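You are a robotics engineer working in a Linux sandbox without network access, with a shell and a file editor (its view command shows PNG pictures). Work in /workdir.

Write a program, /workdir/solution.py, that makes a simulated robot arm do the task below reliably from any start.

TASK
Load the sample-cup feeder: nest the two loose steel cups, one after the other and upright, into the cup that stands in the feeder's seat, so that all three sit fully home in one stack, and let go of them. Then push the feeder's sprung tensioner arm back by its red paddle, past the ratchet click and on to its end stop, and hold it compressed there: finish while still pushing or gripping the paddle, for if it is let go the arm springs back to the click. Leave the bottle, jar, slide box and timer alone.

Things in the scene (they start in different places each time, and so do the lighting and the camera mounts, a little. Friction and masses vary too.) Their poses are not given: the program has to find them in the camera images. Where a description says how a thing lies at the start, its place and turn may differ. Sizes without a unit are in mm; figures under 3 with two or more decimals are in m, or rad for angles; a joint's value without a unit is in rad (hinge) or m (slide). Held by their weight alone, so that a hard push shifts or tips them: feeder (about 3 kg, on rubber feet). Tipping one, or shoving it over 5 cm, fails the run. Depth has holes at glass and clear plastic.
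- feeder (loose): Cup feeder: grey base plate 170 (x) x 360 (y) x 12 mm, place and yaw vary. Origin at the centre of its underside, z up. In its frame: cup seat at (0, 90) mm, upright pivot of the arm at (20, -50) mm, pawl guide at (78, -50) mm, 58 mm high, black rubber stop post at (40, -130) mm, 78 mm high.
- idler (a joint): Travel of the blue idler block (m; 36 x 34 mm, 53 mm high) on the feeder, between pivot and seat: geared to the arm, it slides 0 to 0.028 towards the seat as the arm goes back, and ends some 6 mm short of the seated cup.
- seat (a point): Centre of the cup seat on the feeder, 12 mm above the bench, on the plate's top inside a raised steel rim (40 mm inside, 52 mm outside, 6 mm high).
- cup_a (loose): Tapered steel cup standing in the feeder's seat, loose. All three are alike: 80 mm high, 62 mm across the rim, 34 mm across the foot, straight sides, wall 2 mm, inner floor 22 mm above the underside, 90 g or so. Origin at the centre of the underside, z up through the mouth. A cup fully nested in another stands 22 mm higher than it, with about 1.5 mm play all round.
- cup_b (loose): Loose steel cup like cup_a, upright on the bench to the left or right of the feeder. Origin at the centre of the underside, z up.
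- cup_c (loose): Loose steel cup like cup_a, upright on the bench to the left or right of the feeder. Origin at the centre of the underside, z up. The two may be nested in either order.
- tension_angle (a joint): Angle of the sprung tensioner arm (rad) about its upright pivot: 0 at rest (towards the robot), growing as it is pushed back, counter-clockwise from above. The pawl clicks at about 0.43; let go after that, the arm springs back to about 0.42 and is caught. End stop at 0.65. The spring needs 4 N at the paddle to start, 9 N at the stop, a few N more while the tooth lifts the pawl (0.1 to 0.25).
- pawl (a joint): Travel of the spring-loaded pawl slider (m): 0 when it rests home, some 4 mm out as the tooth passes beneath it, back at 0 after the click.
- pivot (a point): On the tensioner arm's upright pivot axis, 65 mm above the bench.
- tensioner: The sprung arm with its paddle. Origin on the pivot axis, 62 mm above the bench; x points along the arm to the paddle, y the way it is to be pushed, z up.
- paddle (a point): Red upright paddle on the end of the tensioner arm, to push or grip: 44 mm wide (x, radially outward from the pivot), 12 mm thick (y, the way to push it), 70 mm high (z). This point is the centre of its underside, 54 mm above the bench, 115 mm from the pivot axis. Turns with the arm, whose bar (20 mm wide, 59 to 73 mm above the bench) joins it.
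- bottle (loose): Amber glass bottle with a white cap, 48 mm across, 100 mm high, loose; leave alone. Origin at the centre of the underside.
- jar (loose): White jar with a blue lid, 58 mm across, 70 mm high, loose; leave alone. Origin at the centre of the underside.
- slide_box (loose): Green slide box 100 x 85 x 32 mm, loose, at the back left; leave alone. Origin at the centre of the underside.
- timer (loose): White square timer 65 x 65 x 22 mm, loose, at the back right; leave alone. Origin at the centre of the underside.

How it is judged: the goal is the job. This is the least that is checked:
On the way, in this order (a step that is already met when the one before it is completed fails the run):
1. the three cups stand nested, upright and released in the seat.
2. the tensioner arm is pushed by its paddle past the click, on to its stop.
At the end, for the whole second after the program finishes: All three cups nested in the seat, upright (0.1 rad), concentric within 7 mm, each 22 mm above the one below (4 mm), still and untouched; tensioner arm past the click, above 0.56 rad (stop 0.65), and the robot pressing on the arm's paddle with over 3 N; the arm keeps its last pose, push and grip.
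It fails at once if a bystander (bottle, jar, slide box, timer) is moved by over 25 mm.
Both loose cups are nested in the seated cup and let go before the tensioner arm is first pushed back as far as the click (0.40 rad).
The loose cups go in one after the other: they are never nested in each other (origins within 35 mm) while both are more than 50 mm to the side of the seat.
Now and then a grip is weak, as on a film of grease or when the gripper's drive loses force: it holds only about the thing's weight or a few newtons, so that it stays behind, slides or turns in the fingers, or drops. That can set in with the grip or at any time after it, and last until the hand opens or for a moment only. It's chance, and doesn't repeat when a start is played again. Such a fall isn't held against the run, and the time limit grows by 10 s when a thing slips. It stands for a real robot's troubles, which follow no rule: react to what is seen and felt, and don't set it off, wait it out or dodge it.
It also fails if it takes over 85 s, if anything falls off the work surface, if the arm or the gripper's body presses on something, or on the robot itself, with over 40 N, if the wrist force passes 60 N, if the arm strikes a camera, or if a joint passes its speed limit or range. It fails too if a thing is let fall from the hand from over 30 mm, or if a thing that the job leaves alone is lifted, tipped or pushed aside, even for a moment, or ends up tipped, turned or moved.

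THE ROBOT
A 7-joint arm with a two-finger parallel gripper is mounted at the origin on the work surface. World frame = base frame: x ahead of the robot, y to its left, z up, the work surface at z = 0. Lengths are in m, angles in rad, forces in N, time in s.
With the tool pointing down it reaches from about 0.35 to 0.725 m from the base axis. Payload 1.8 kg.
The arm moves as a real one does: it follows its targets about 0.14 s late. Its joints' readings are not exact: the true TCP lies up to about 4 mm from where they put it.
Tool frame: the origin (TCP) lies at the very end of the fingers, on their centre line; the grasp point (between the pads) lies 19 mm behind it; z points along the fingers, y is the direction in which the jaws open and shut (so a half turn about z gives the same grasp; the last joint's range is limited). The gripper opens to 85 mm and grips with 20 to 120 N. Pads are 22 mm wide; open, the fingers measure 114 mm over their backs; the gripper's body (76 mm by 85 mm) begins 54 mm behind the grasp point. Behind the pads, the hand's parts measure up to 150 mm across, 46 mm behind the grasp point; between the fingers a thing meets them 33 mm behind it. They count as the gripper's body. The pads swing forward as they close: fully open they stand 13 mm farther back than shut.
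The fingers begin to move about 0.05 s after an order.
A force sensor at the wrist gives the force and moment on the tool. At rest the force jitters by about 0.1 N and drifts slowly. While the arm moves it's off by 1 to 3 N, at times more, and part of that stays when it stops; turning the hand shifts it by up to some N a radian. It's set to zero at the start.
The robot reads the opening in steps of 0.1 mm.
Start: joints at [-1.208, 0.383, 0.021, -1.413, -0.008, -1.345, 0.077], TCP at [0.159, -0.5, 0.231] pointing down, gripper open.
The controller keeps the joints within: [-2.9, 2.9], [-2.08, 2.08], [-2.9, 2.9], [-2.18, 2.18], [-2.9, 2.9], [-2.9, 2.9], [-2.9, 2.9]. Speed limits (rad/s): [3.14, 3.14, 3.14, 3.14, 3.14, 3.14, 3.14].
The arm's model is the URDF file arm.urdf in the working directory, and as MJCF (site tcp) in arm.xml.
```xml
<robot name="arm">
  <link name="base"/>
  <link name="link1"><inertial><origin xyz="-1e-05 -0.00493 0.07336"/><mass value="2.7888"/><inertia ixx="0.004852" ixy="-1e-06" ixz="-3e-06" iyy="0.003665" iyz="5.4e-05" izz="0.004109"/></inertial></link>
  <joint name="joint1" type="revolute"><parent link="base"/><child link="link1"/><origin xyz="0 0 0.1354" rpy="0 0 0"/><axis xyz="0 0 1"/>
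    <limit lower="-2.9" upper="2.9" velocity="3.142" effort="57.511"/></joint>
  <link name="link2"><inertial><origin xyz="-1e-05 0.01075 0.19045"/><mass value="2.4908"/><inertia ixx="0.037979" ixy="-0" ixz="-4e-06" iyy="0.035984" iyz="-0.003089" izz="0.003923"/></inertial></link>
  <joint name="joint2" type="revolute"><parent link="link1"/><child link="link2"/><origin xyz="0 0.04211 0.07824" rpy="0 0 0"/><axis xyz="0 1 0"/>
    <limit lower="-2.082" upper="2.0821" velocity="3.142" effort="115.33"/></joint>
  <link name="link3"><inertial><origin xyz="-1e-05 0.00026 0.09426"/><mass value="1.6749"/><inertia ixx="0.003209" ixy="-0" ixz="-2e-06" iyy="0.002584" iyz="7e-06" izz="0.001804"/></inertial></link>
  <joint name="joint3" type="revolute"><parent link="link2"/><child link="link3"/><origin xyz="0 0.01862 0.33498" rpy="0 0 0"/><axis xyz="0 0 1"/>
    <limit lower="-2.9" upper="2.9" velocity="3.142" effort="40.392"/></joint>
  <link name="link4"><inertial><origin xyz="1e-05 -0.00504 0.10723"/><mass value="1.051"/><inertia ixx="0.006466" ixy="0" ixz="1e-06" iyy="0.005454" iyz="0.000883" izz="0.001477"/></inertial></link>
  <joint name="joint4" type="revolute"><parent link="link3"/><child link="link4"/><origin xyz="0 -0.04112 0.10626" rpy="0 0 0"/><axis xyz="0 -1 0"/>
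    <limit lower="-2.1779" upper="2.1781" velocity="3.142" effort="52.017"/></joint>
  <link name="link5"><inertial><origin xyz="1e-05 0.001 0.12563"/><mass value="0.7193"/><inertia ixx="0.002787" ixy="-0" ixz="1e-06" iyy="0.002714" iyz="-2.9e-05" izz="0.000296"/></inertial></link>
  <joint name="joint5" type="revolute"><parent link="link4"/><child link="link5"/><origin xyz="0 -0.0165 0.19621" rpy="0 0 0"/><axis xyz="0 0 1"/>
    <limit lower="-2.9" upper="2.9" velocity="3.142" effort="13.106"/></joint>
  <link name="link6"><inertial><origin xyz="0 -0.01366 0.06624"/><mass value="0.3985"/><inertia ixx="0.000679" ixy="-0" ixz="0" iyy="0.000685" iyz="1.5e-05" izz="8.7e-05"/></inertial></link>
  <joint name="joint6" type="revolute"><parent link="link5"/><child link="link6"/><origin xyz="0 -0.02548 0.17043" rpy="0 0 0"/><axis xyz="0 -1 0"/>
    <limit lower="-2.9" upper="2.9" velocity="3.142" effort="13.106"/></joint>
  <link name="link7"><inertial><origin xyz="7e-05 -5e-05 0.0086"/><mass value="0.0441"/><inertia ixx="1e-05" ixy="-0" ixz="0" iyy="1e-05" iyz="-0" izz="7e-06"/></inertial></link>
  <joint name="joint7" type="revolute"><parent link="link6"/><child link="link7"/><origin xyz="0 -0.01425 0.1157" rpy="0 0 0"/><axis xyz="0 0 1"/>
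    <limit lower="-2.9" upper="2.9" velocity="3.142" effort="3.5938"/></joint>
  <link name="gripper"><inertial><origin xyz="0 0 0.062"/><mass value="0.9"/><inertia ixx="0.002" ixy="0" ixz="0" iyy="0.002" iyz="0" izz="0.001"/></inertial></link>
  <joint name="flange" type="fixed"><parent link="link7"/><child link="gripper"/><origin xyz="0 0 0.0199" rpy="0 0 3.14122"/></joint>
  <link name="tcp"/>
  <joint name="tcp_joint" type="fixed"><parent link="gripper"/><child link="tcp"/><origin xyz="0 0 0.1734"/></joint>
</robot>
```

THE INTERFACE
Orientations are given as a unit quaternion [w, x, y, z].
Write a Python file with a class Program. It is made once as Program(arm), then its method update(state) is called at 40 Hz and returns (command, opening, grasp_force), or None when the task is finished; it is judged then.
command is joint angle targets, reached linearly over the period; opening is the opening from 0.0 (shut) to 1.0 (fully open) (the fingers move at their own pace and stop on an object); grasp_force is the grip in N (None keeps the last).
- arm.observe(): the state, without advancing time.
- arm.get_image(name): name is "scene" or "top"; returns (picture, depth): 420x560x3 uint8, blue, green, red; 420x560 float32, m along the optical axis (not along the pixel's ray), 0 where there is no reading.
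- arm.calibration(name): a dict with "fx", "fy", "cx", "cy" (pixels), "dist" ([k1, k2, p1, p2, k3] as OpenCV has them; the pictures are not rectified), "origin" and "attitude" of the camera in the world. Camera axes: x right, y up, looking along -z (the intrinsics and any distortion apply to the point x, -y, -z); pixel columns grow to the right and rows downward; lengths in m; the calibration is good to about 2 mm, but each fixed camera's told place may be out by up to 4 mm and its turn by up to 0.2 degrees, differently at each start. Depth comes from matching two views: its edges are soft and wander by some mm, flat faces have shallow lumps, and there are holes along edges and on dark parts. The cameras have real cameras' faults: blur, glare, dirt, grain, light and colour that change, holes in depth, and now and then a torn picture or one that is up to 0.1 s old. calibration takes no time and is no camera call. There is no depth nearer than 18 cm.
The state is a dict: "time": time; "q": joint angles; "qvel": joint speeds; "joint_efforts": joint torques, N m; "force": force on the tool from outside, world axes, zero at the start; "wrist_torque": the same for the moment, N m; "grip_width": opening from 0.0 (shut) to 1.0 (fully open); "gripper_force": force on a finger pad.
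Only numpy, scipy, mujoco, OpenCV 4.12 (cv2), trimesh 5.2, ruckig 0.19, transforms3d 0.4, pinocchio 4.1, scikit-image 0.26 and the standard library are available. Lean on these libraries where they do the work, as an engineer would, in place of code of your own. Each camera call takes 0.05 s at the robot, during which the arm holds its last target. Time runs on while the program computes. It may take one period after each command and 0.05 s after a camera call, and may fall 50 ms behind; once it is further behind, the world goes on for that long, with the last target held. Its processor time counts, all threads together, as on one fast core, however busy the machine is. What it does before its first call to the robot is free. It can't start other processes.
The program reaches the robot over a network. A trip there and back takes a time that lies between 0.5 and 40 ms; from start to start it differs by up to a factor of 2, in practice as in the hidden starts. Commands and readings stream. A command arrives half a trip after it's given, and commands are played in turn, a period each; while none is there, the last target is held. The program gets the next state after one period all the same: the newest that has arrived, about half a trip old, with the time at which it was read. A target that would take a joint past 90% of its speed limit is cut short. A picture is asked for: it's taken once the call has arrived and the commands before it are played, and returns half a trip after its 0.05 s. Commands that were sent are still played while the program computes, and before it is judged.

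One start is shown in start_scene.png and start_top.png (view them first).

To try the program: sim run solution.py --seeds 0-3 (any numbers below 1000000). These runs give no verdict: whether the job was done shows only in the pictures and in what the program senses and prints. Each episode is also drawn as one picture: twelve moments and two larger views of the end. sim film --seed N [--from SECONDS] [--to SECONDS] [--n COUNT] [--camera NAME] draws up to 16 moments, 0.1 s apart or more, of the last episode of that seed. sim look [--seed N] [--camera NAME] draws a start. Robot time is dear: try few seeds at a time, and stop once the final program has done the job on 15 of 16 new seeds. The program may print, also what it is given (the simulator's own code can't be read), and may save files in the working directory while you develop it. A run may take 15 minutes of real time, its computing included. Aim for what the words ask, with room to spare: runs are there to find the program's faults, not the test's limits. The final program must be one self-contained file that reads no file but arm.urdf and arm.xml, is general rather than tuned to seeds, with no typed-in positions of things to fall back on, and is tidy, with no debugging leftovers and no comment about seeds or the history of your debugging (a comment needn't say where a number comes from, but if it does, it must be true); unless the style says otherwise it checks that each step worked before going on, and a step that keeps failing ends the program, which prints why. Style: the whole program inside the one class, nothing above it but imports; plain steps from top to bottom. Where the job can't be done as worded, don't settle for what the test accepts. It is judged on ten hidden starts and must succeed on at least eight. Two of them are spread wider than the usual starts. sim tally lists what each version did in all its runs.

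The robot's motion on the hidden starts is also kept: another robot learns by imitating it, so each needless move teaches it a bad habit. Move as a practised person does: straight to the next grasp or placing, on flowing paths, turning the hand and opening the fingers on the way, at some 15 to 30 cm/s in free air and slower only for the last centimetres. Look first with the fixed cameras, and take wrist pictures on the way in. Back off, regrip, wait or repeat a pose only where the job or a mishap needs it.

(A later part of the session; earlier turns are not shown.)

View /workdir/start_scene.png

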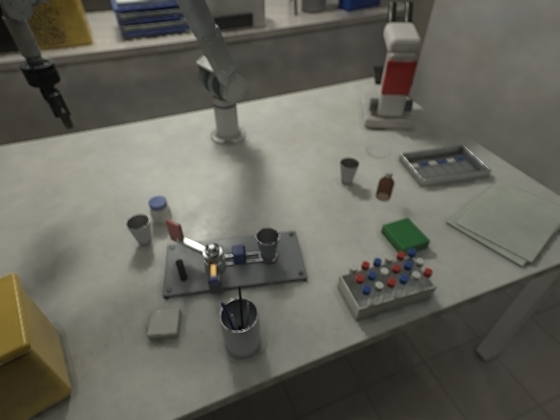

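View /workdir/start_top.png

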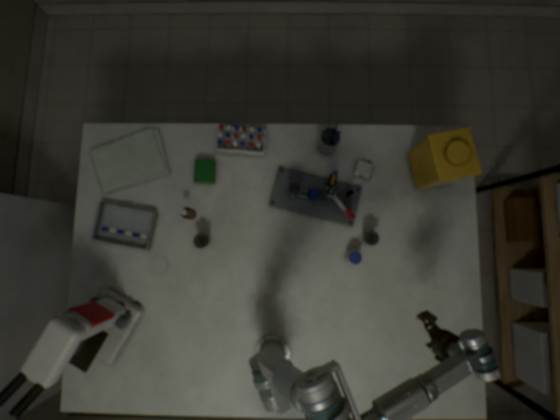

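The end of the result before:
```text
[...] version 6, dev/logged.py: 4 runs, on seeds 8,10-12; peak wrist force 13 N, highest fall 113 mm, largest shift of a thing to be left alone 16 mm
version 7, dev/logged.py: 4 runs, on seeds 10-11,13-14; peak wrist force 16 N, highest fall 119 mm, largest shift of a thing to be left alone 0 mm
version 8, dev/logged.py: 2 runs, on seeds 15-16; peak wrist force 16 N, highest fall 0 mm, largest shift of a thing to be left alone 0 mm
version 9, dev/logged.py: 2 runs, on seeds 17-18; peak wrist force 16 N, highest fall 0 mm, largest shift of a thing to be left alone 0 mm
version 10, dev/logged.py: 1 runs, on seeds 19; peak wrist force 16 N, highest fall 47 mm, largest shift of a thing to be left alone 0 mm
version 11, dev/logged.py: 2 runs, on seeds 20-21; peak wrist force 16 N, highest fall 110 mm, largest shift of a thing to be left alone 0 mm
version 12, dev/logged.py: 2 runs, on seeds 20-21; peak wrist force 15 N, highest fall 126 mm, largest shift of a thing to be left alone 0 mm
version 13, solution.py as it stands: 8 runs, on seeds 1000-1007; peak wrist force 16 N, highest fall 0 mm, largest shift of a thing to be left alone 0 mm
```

```bash
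cd /workdir && sim run solution.py --seeds 1008-1011 2>&1 | tail -40
```

```text
seed 1008: ran (25.08 s, 0.35 s of it while the program computed)
  peaks (forces smoothed over 0.04 s; joint_speed as a share of its limit): {'wrist_N': 14.48, 'joint_speed': 0.32}
  printed:
    Mishap at 12.5 s: the grip went weak at lift-off.
    Done: three cups nested, tensioner held on its stop.
seed 1009: ran (20.72 s, 0.38 s of it while the program computed)
  peaks (forces smoothed over 0.04 s; joint_speed as a share of its limit): {'wrist_N': 16.07, 'joint_speed': 0.23}
  printed:
    Done: three cups nested, tensioner held on its stop.
seed 1010: ran (19.18 s, 0.38 s of it while the program computed)
  peaks (forces smoothed over 0.04 s; joint_speed as a share of its limit): {'wrist_N': 14.69, 'joint_speed': 0.29}
  printed:
    Done: three cups nested, tensioner held on its stop.
seed 1011: ran (20.86 s, 0.41 s of it while the program computed)
  peaks (forces smoothed over 0.04 s; joint_speed as a share of its limit): {'wrist_N': 15.89, 'joint_speed': 0.25}
  printed:
    Done: three cups nested, tensioner held on its stop.
seed 1008 drawn, picture: /workdir/pics/film_51_1008.png
seed 1009 drawn, picture: /workdir/pics/film_51_1009.png
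seed 1010 drawn, picture: /workdir/pics/film_51_1010.png
seed 1011 drawn, picture: /workdir/pics/film_51_1011.png
4 run
```

View /workdir/pics/film_51_1008.png

View /workdir/pics/film_51_1009.png

View /workdir/pics/film_51_1010.png

View /workdir/pics/film_51_1011.png

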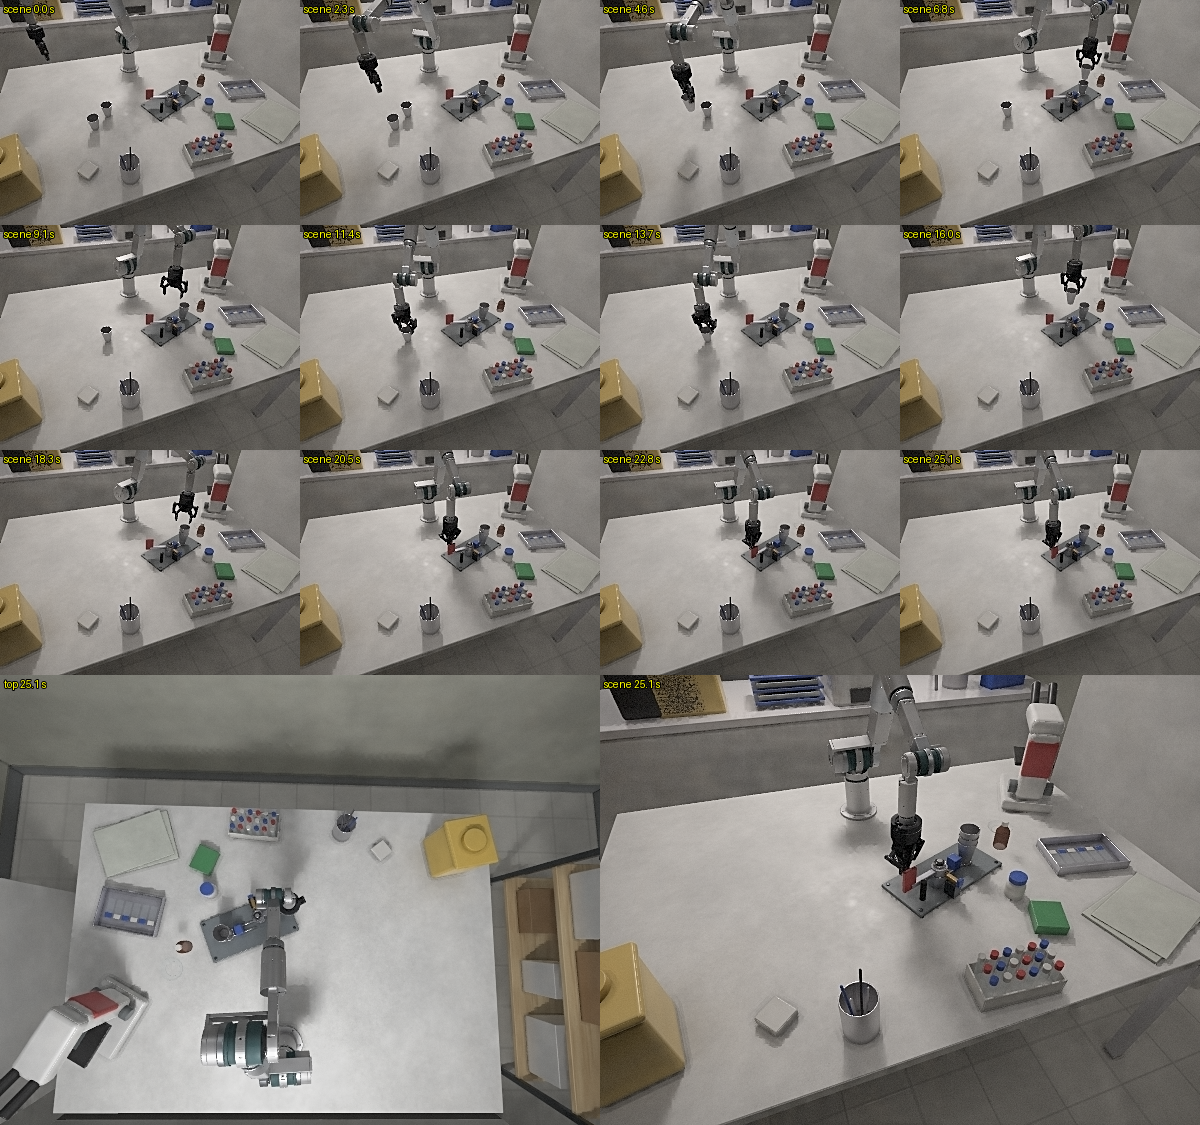

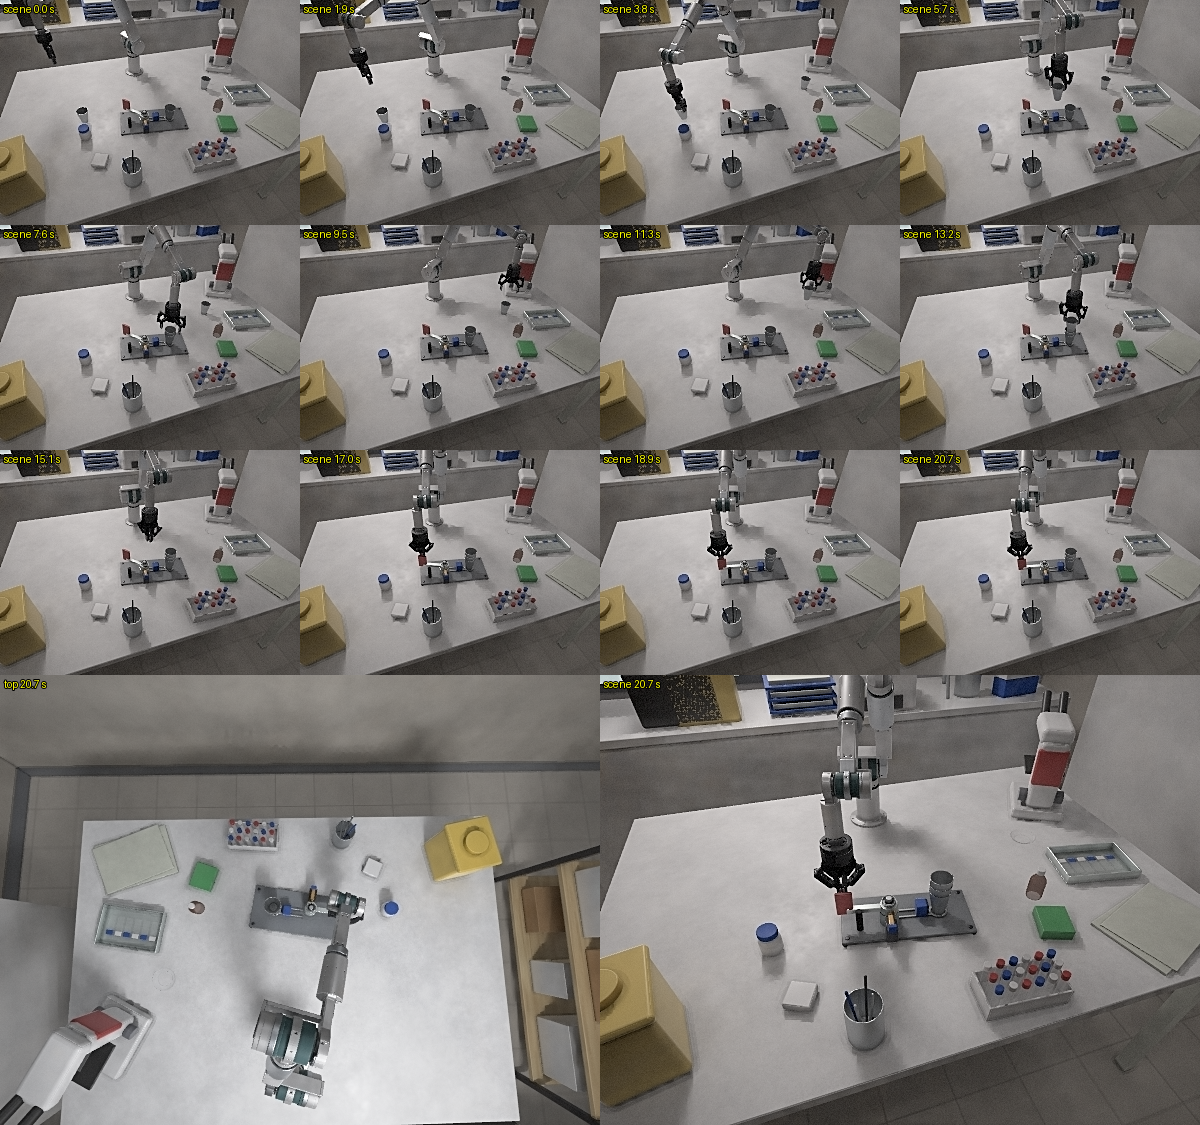

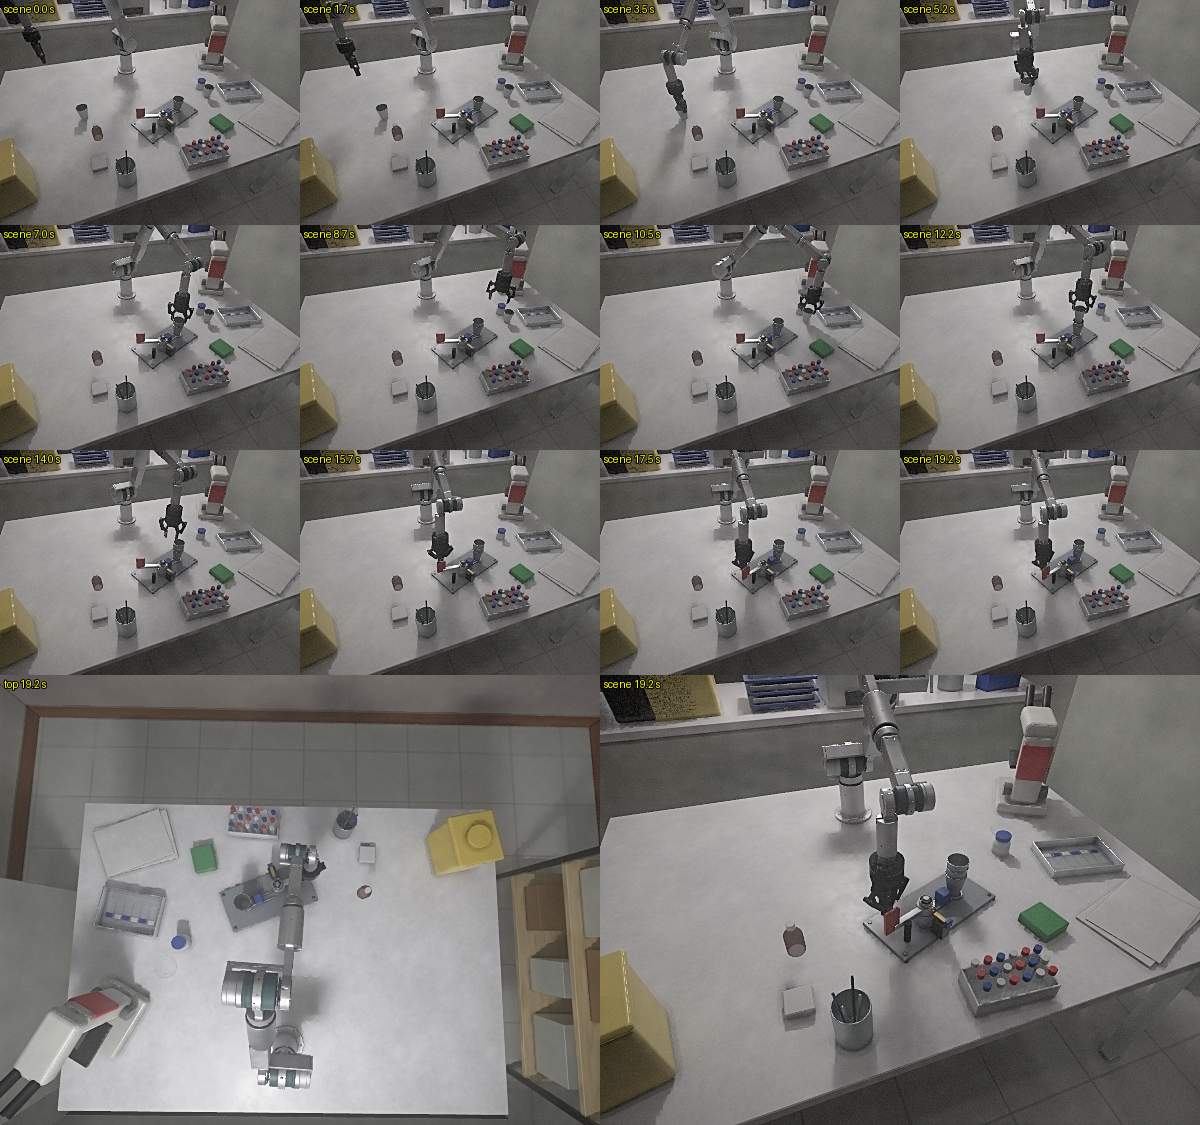

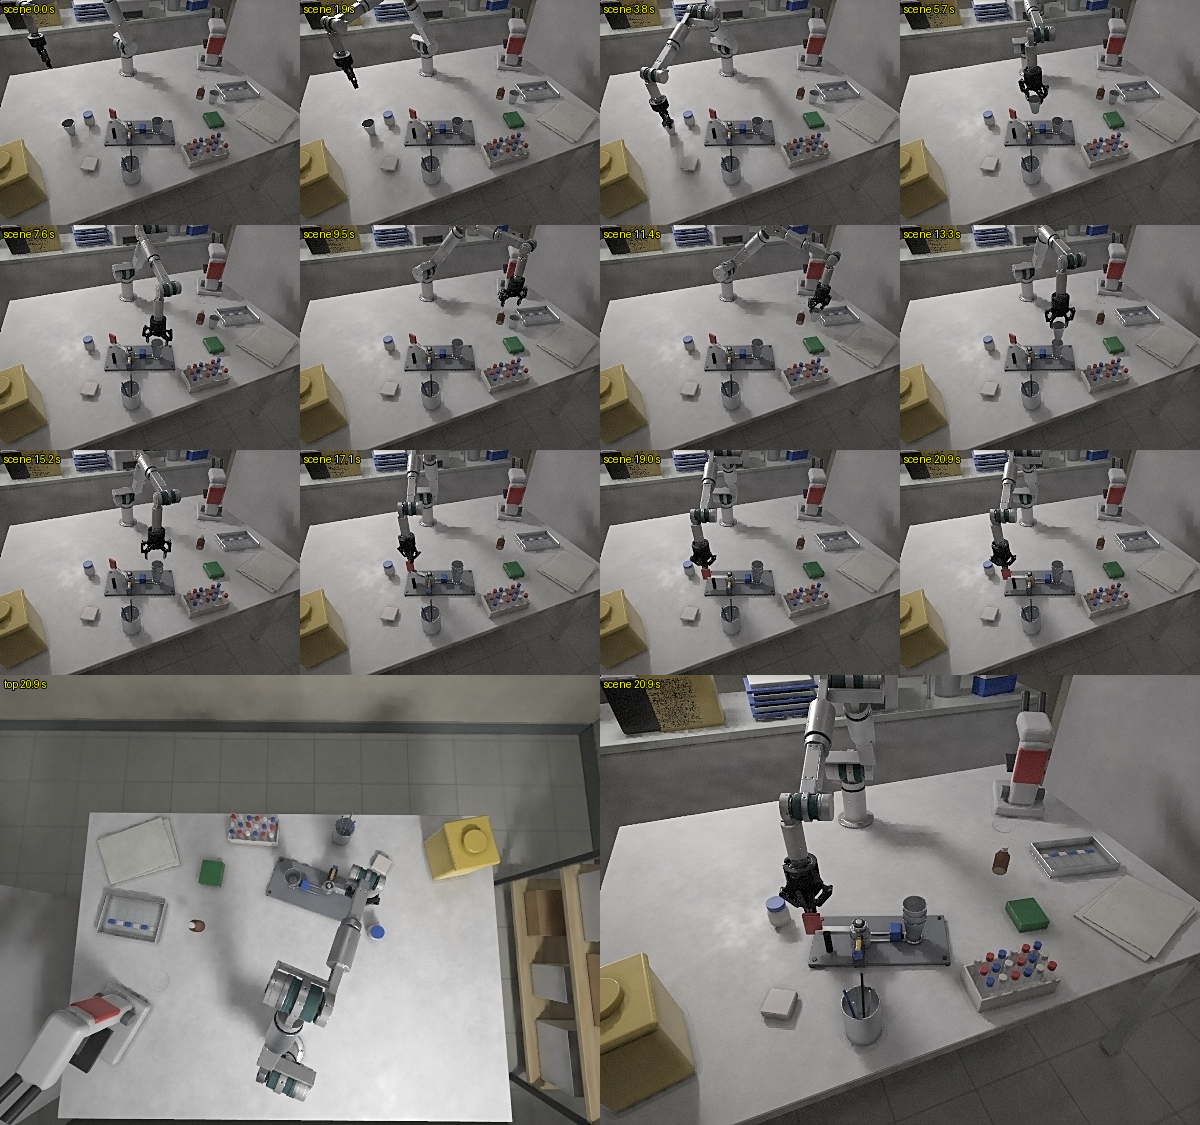

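```bash
cd /workdir && sim run solution.py --seeds 1012-1015 2>&1 | tail -40; sim tally | tail -3
```

```text
seed 1012: ran (20.14 s, 0.43 s of it while the program computed)
  peaks (forces smoothed over 0.04 s; joint_speed as a share of its limit): {'wrist_N': 15.43, 'joint_speed': 0.3}
  printed:
    Done: three cups nested, tensioner held on its stop.
seed 1013: ran (20.63 s, 0.31 s of it while the program computed)
  peaks (forces smoothed over 0.04 s; joint_speed as a share of its limit): {'wrist_N': 15.36, 'joint_speed': 0.27}
  printed:
    Done: three cups nested, tensioner held on its stop.
seed 1014: ran (21.05 s, 0.38 s of it while the program computed)
  peaks (forces smoothed over 0.04 s; joint_speed as a share of its limit): {'wrist_N': 15.54, 'joint_speed': 0.31}
  printed:
    Done: three cups nested, tensioner held on its stop.
seed 1015: ran (20.47 s, 0.47 s of it while the program computed)
  peaks (forces smoothed over 0.04 s; joint_speed as a share of its limit): {'wrist_N': 15.81, 'joint_speed': 0.23}
  printed:
    Done: three cups nested, tensioner held on its stop.
seed 1012 drawn, picture: /workdir/pics/film_55_1012.png
seed 1013 drawn, picture: /workdir/pics/film_55_1013.png
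seed 1014 drawn, picture: /workdir/pics/film_55_1014.png
seed 1015 drawn, picture: /workdir/pics/film_55_1015.png
4 run
version 11, dev/logged.py: 2 runs, on seeds 20-21; peak wrist force 16 N, highest fall 110 mm, largest shift of a thing to be left alone 0 mm
version 12, dev/logged.py: 2 runs, on seeds 20-21; peak wrist force 15 N, highest fall 126 mm, largest shift of a thing to be left alone 0 mm
version 13, solution.py as it stands: 16 runs, on seeds 1000-1015; peak wrist force 16 N, highest fall 0 mm, largest shift of a thing to be left alone 0 mm
```

View /workdir/pics/film_55_1012.png

View /workdir/pics/film_55_1013.png

View /workdir/pics/film_55_1014.png

View /workdir/pics/film_55_1015.png

```bash
cd /workdir && sim tally; grep -n -i -E "seed|DBG|debug|open\(|np\.save|imwrite" solution.py; ls logs | head -60
```

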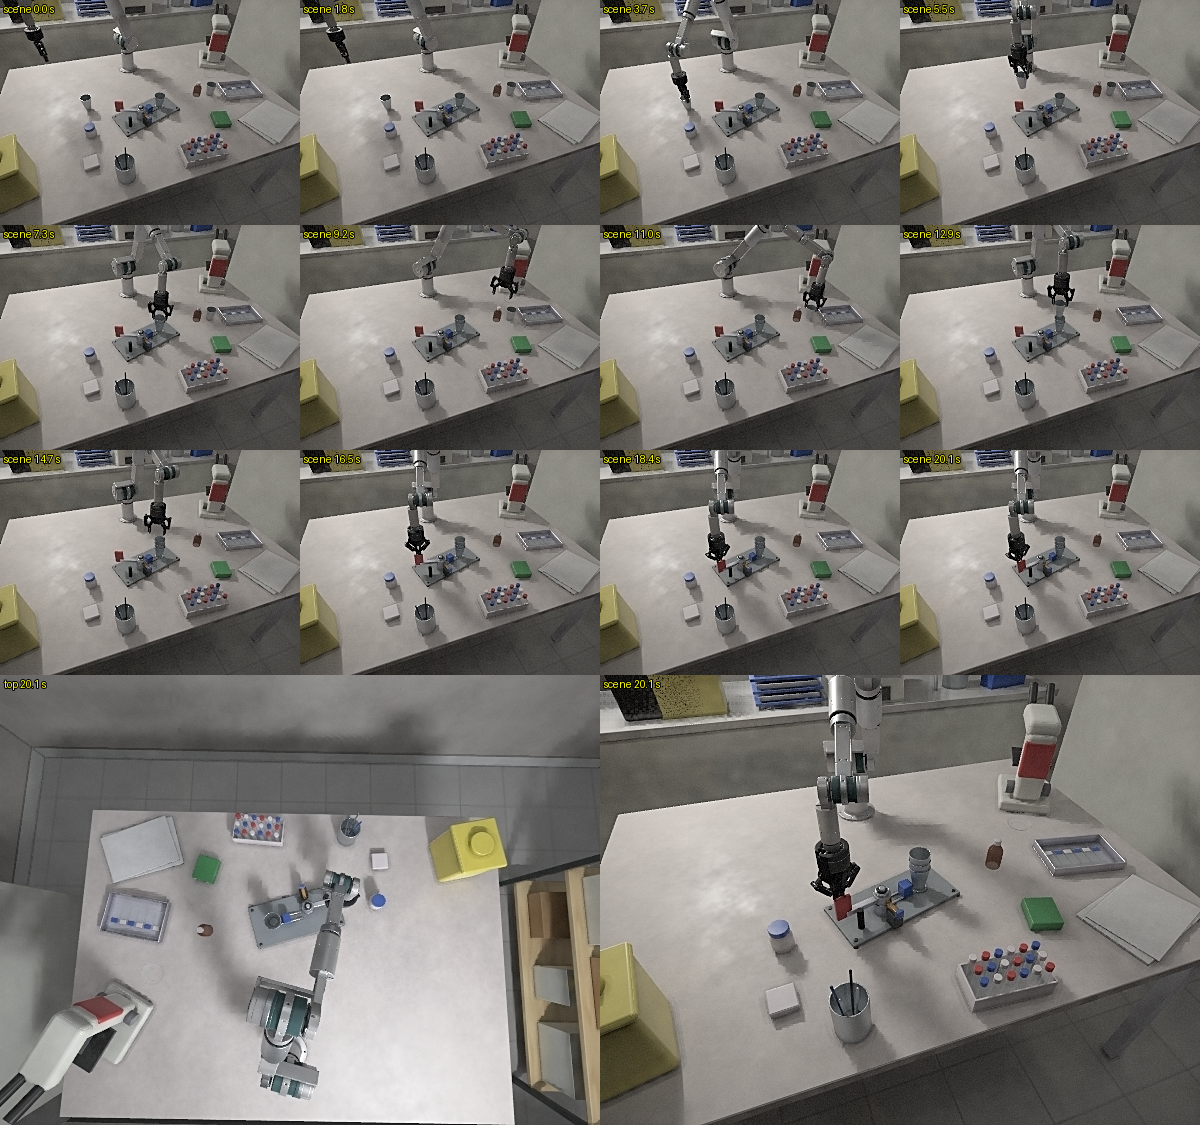

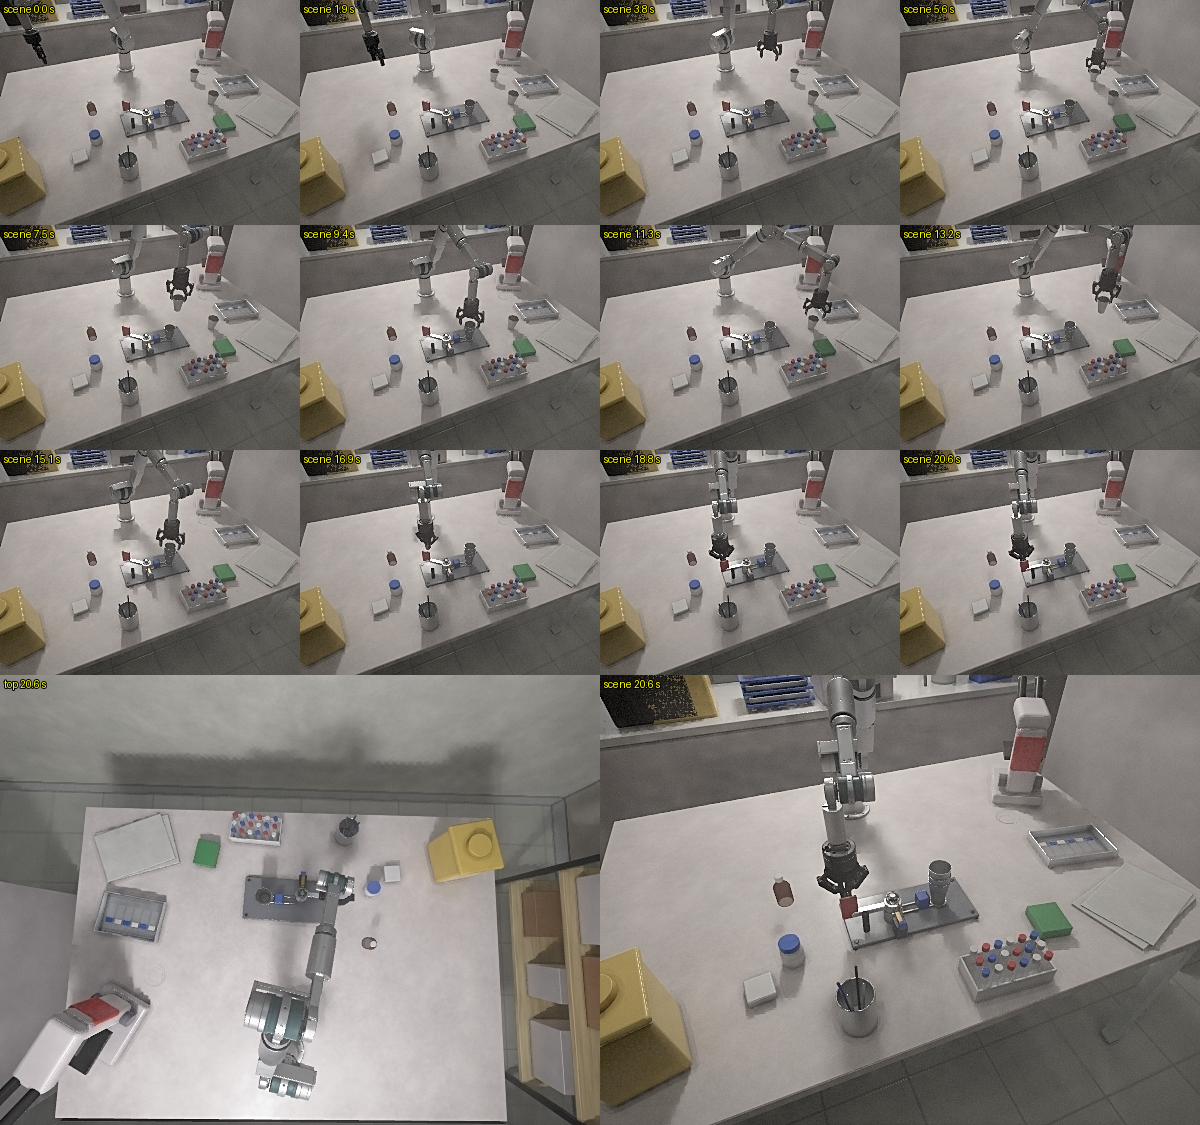

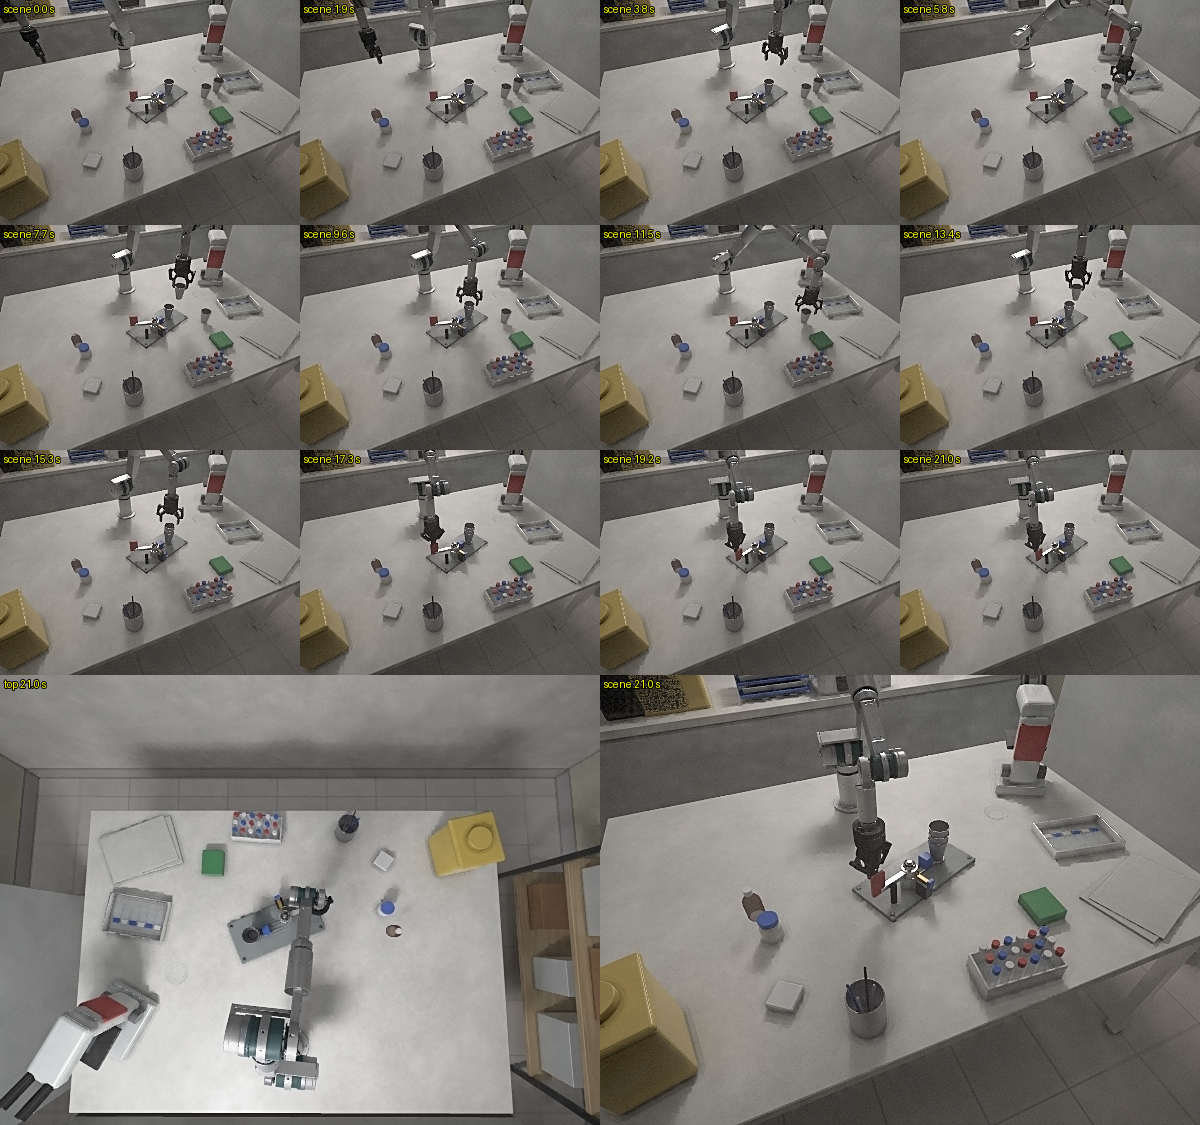

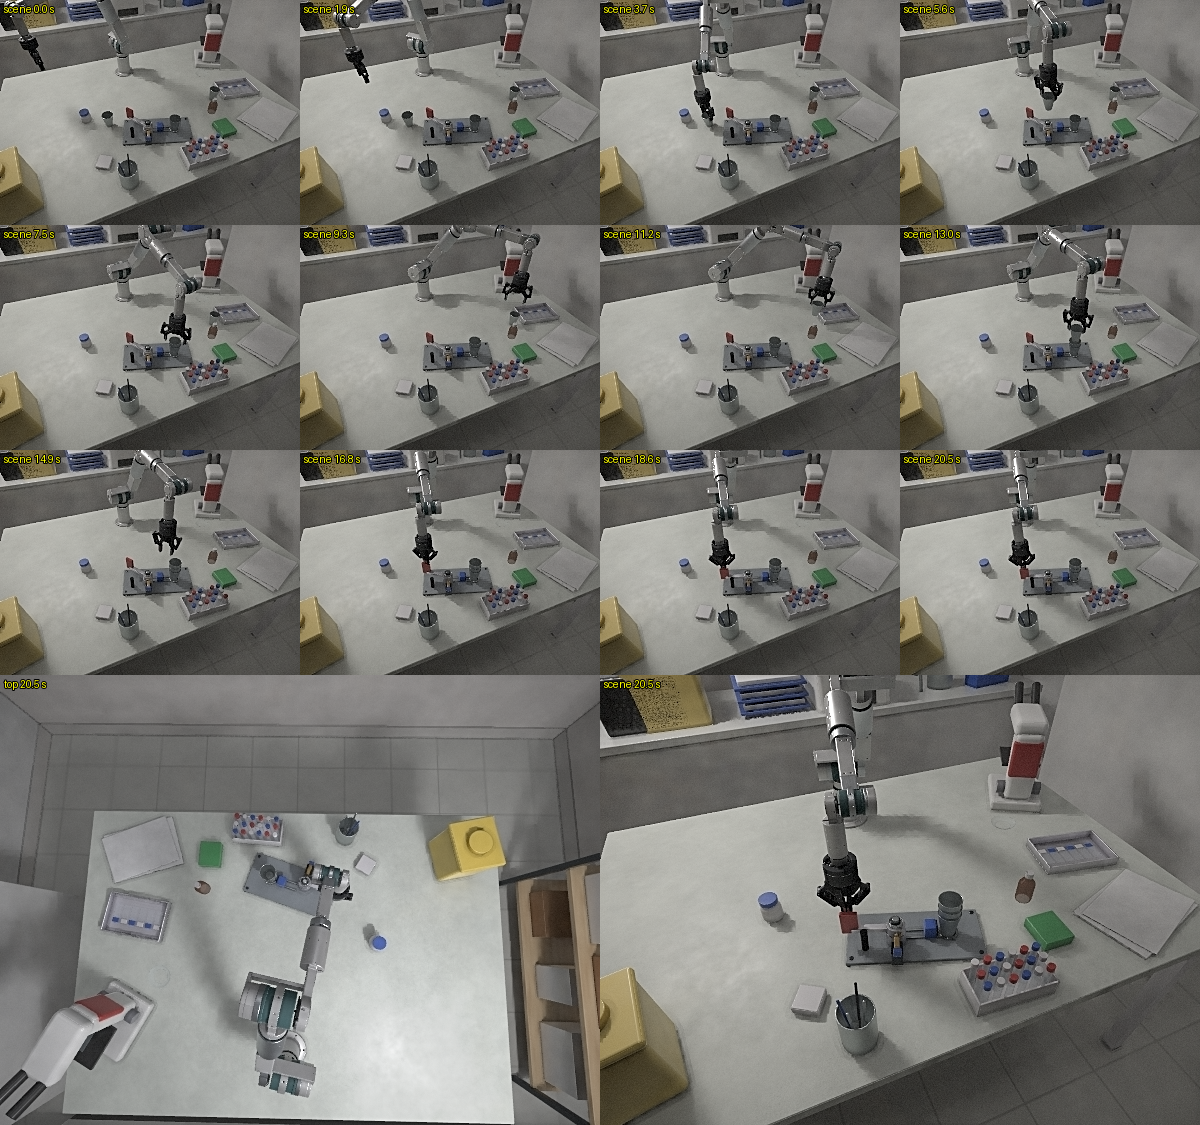

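```text
versions 1-1: 4 runs
version 2, dev/grab.py: 8 runs, on seeds 4-11; peak wrist force 0 N, highest fall 0 mm, largest shift of a thing to be left alone 0 mm
version 3, dev/logged.py: 2 runs, on seeds 0-1; peak wrist force 17 N, highest fall 0 mm, largest shift of a thing to be left alone 0 mm
version 4, dev/logged.py: 4 runs, on seeds 2-5; peak wrist force 17 N, highest fall 0 mm, largest shift of a thing to be left alone 0 mm
version 5, dev/logged.py: 4 runs, on seeds 6-9; peak wrist force 14 N, highest fall 111 mm, largest shift of a thing to be left alone 0 mm
version 6, dev/logged.py: 4 runs, on seeds 8,10-12; peak wrist force 13 N, highest fall 113 mm, largest shift of a thing to be left alone 16 mm
version 7, dev/logged.py: 4 runs, on seeds 10-11,13-14; peak wrist force 16 N, highest fall 119 mm, largest shift of a thing to be left alone 0 mm
version 8, dev/logged.py: 2 runs, on seeds 15-16; peak wrist force 16 N, highest fall 0 mm, largest shift of a thing to be left alone 0 mm
version 9, dev/logged.py: 2 runs, on seeds 17-18; peak wrist force 16 N, highest fall 0 mm, largest shift of a thing to be left alone 0 mm
version 10, dev/logged.py: 1 runs, on seeds 19; peak wrist force 16 N, highest fall 47 mm, largest shift of a thing to be left alone 0 mm
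version 11, dev/logged.py: 2 runs, on seeds 20-21; peak wrist force 16 N, highest fall 110 mm, largest shift of a thing to be left alone 0 mm
version 12, dev/logged.py: 2 runs, on seeds 20-21; peak wrist force 15 N, highest fall 126 mm, largest shift of a thing to be left alone 0 mm
version 13, solution.py as it stands: 16 runs, on seeds 1000-1015; peak wrist force 16 N, highest fall 0 mm, largest shift of a thing to be left alone 0 mm
405:    def hand_open(self):
220873_8196.pkl
220876_8195.pkl
221244_12059.pkl
221246_12056.pkl
221260_12057.pkl
221264_12058.pkl
221487_16863.pkl
221491_16868.pkl
221494_16864.pkl
221872_29091.pkl
221902_30354.pkl
221904_30355.pkl
222328_5172.pkl
222335_5171.pkl
222419_8407.pkl
222430_8408.pkl
222751_13020.pkl
222752_13019.pkl
222811_16040.pkl
222816_16042.pkl
222935_19222.pkl
223026_20609.pkl
223031_20610.pkl
223113_25199.pkl
223162_25201.pkl
```

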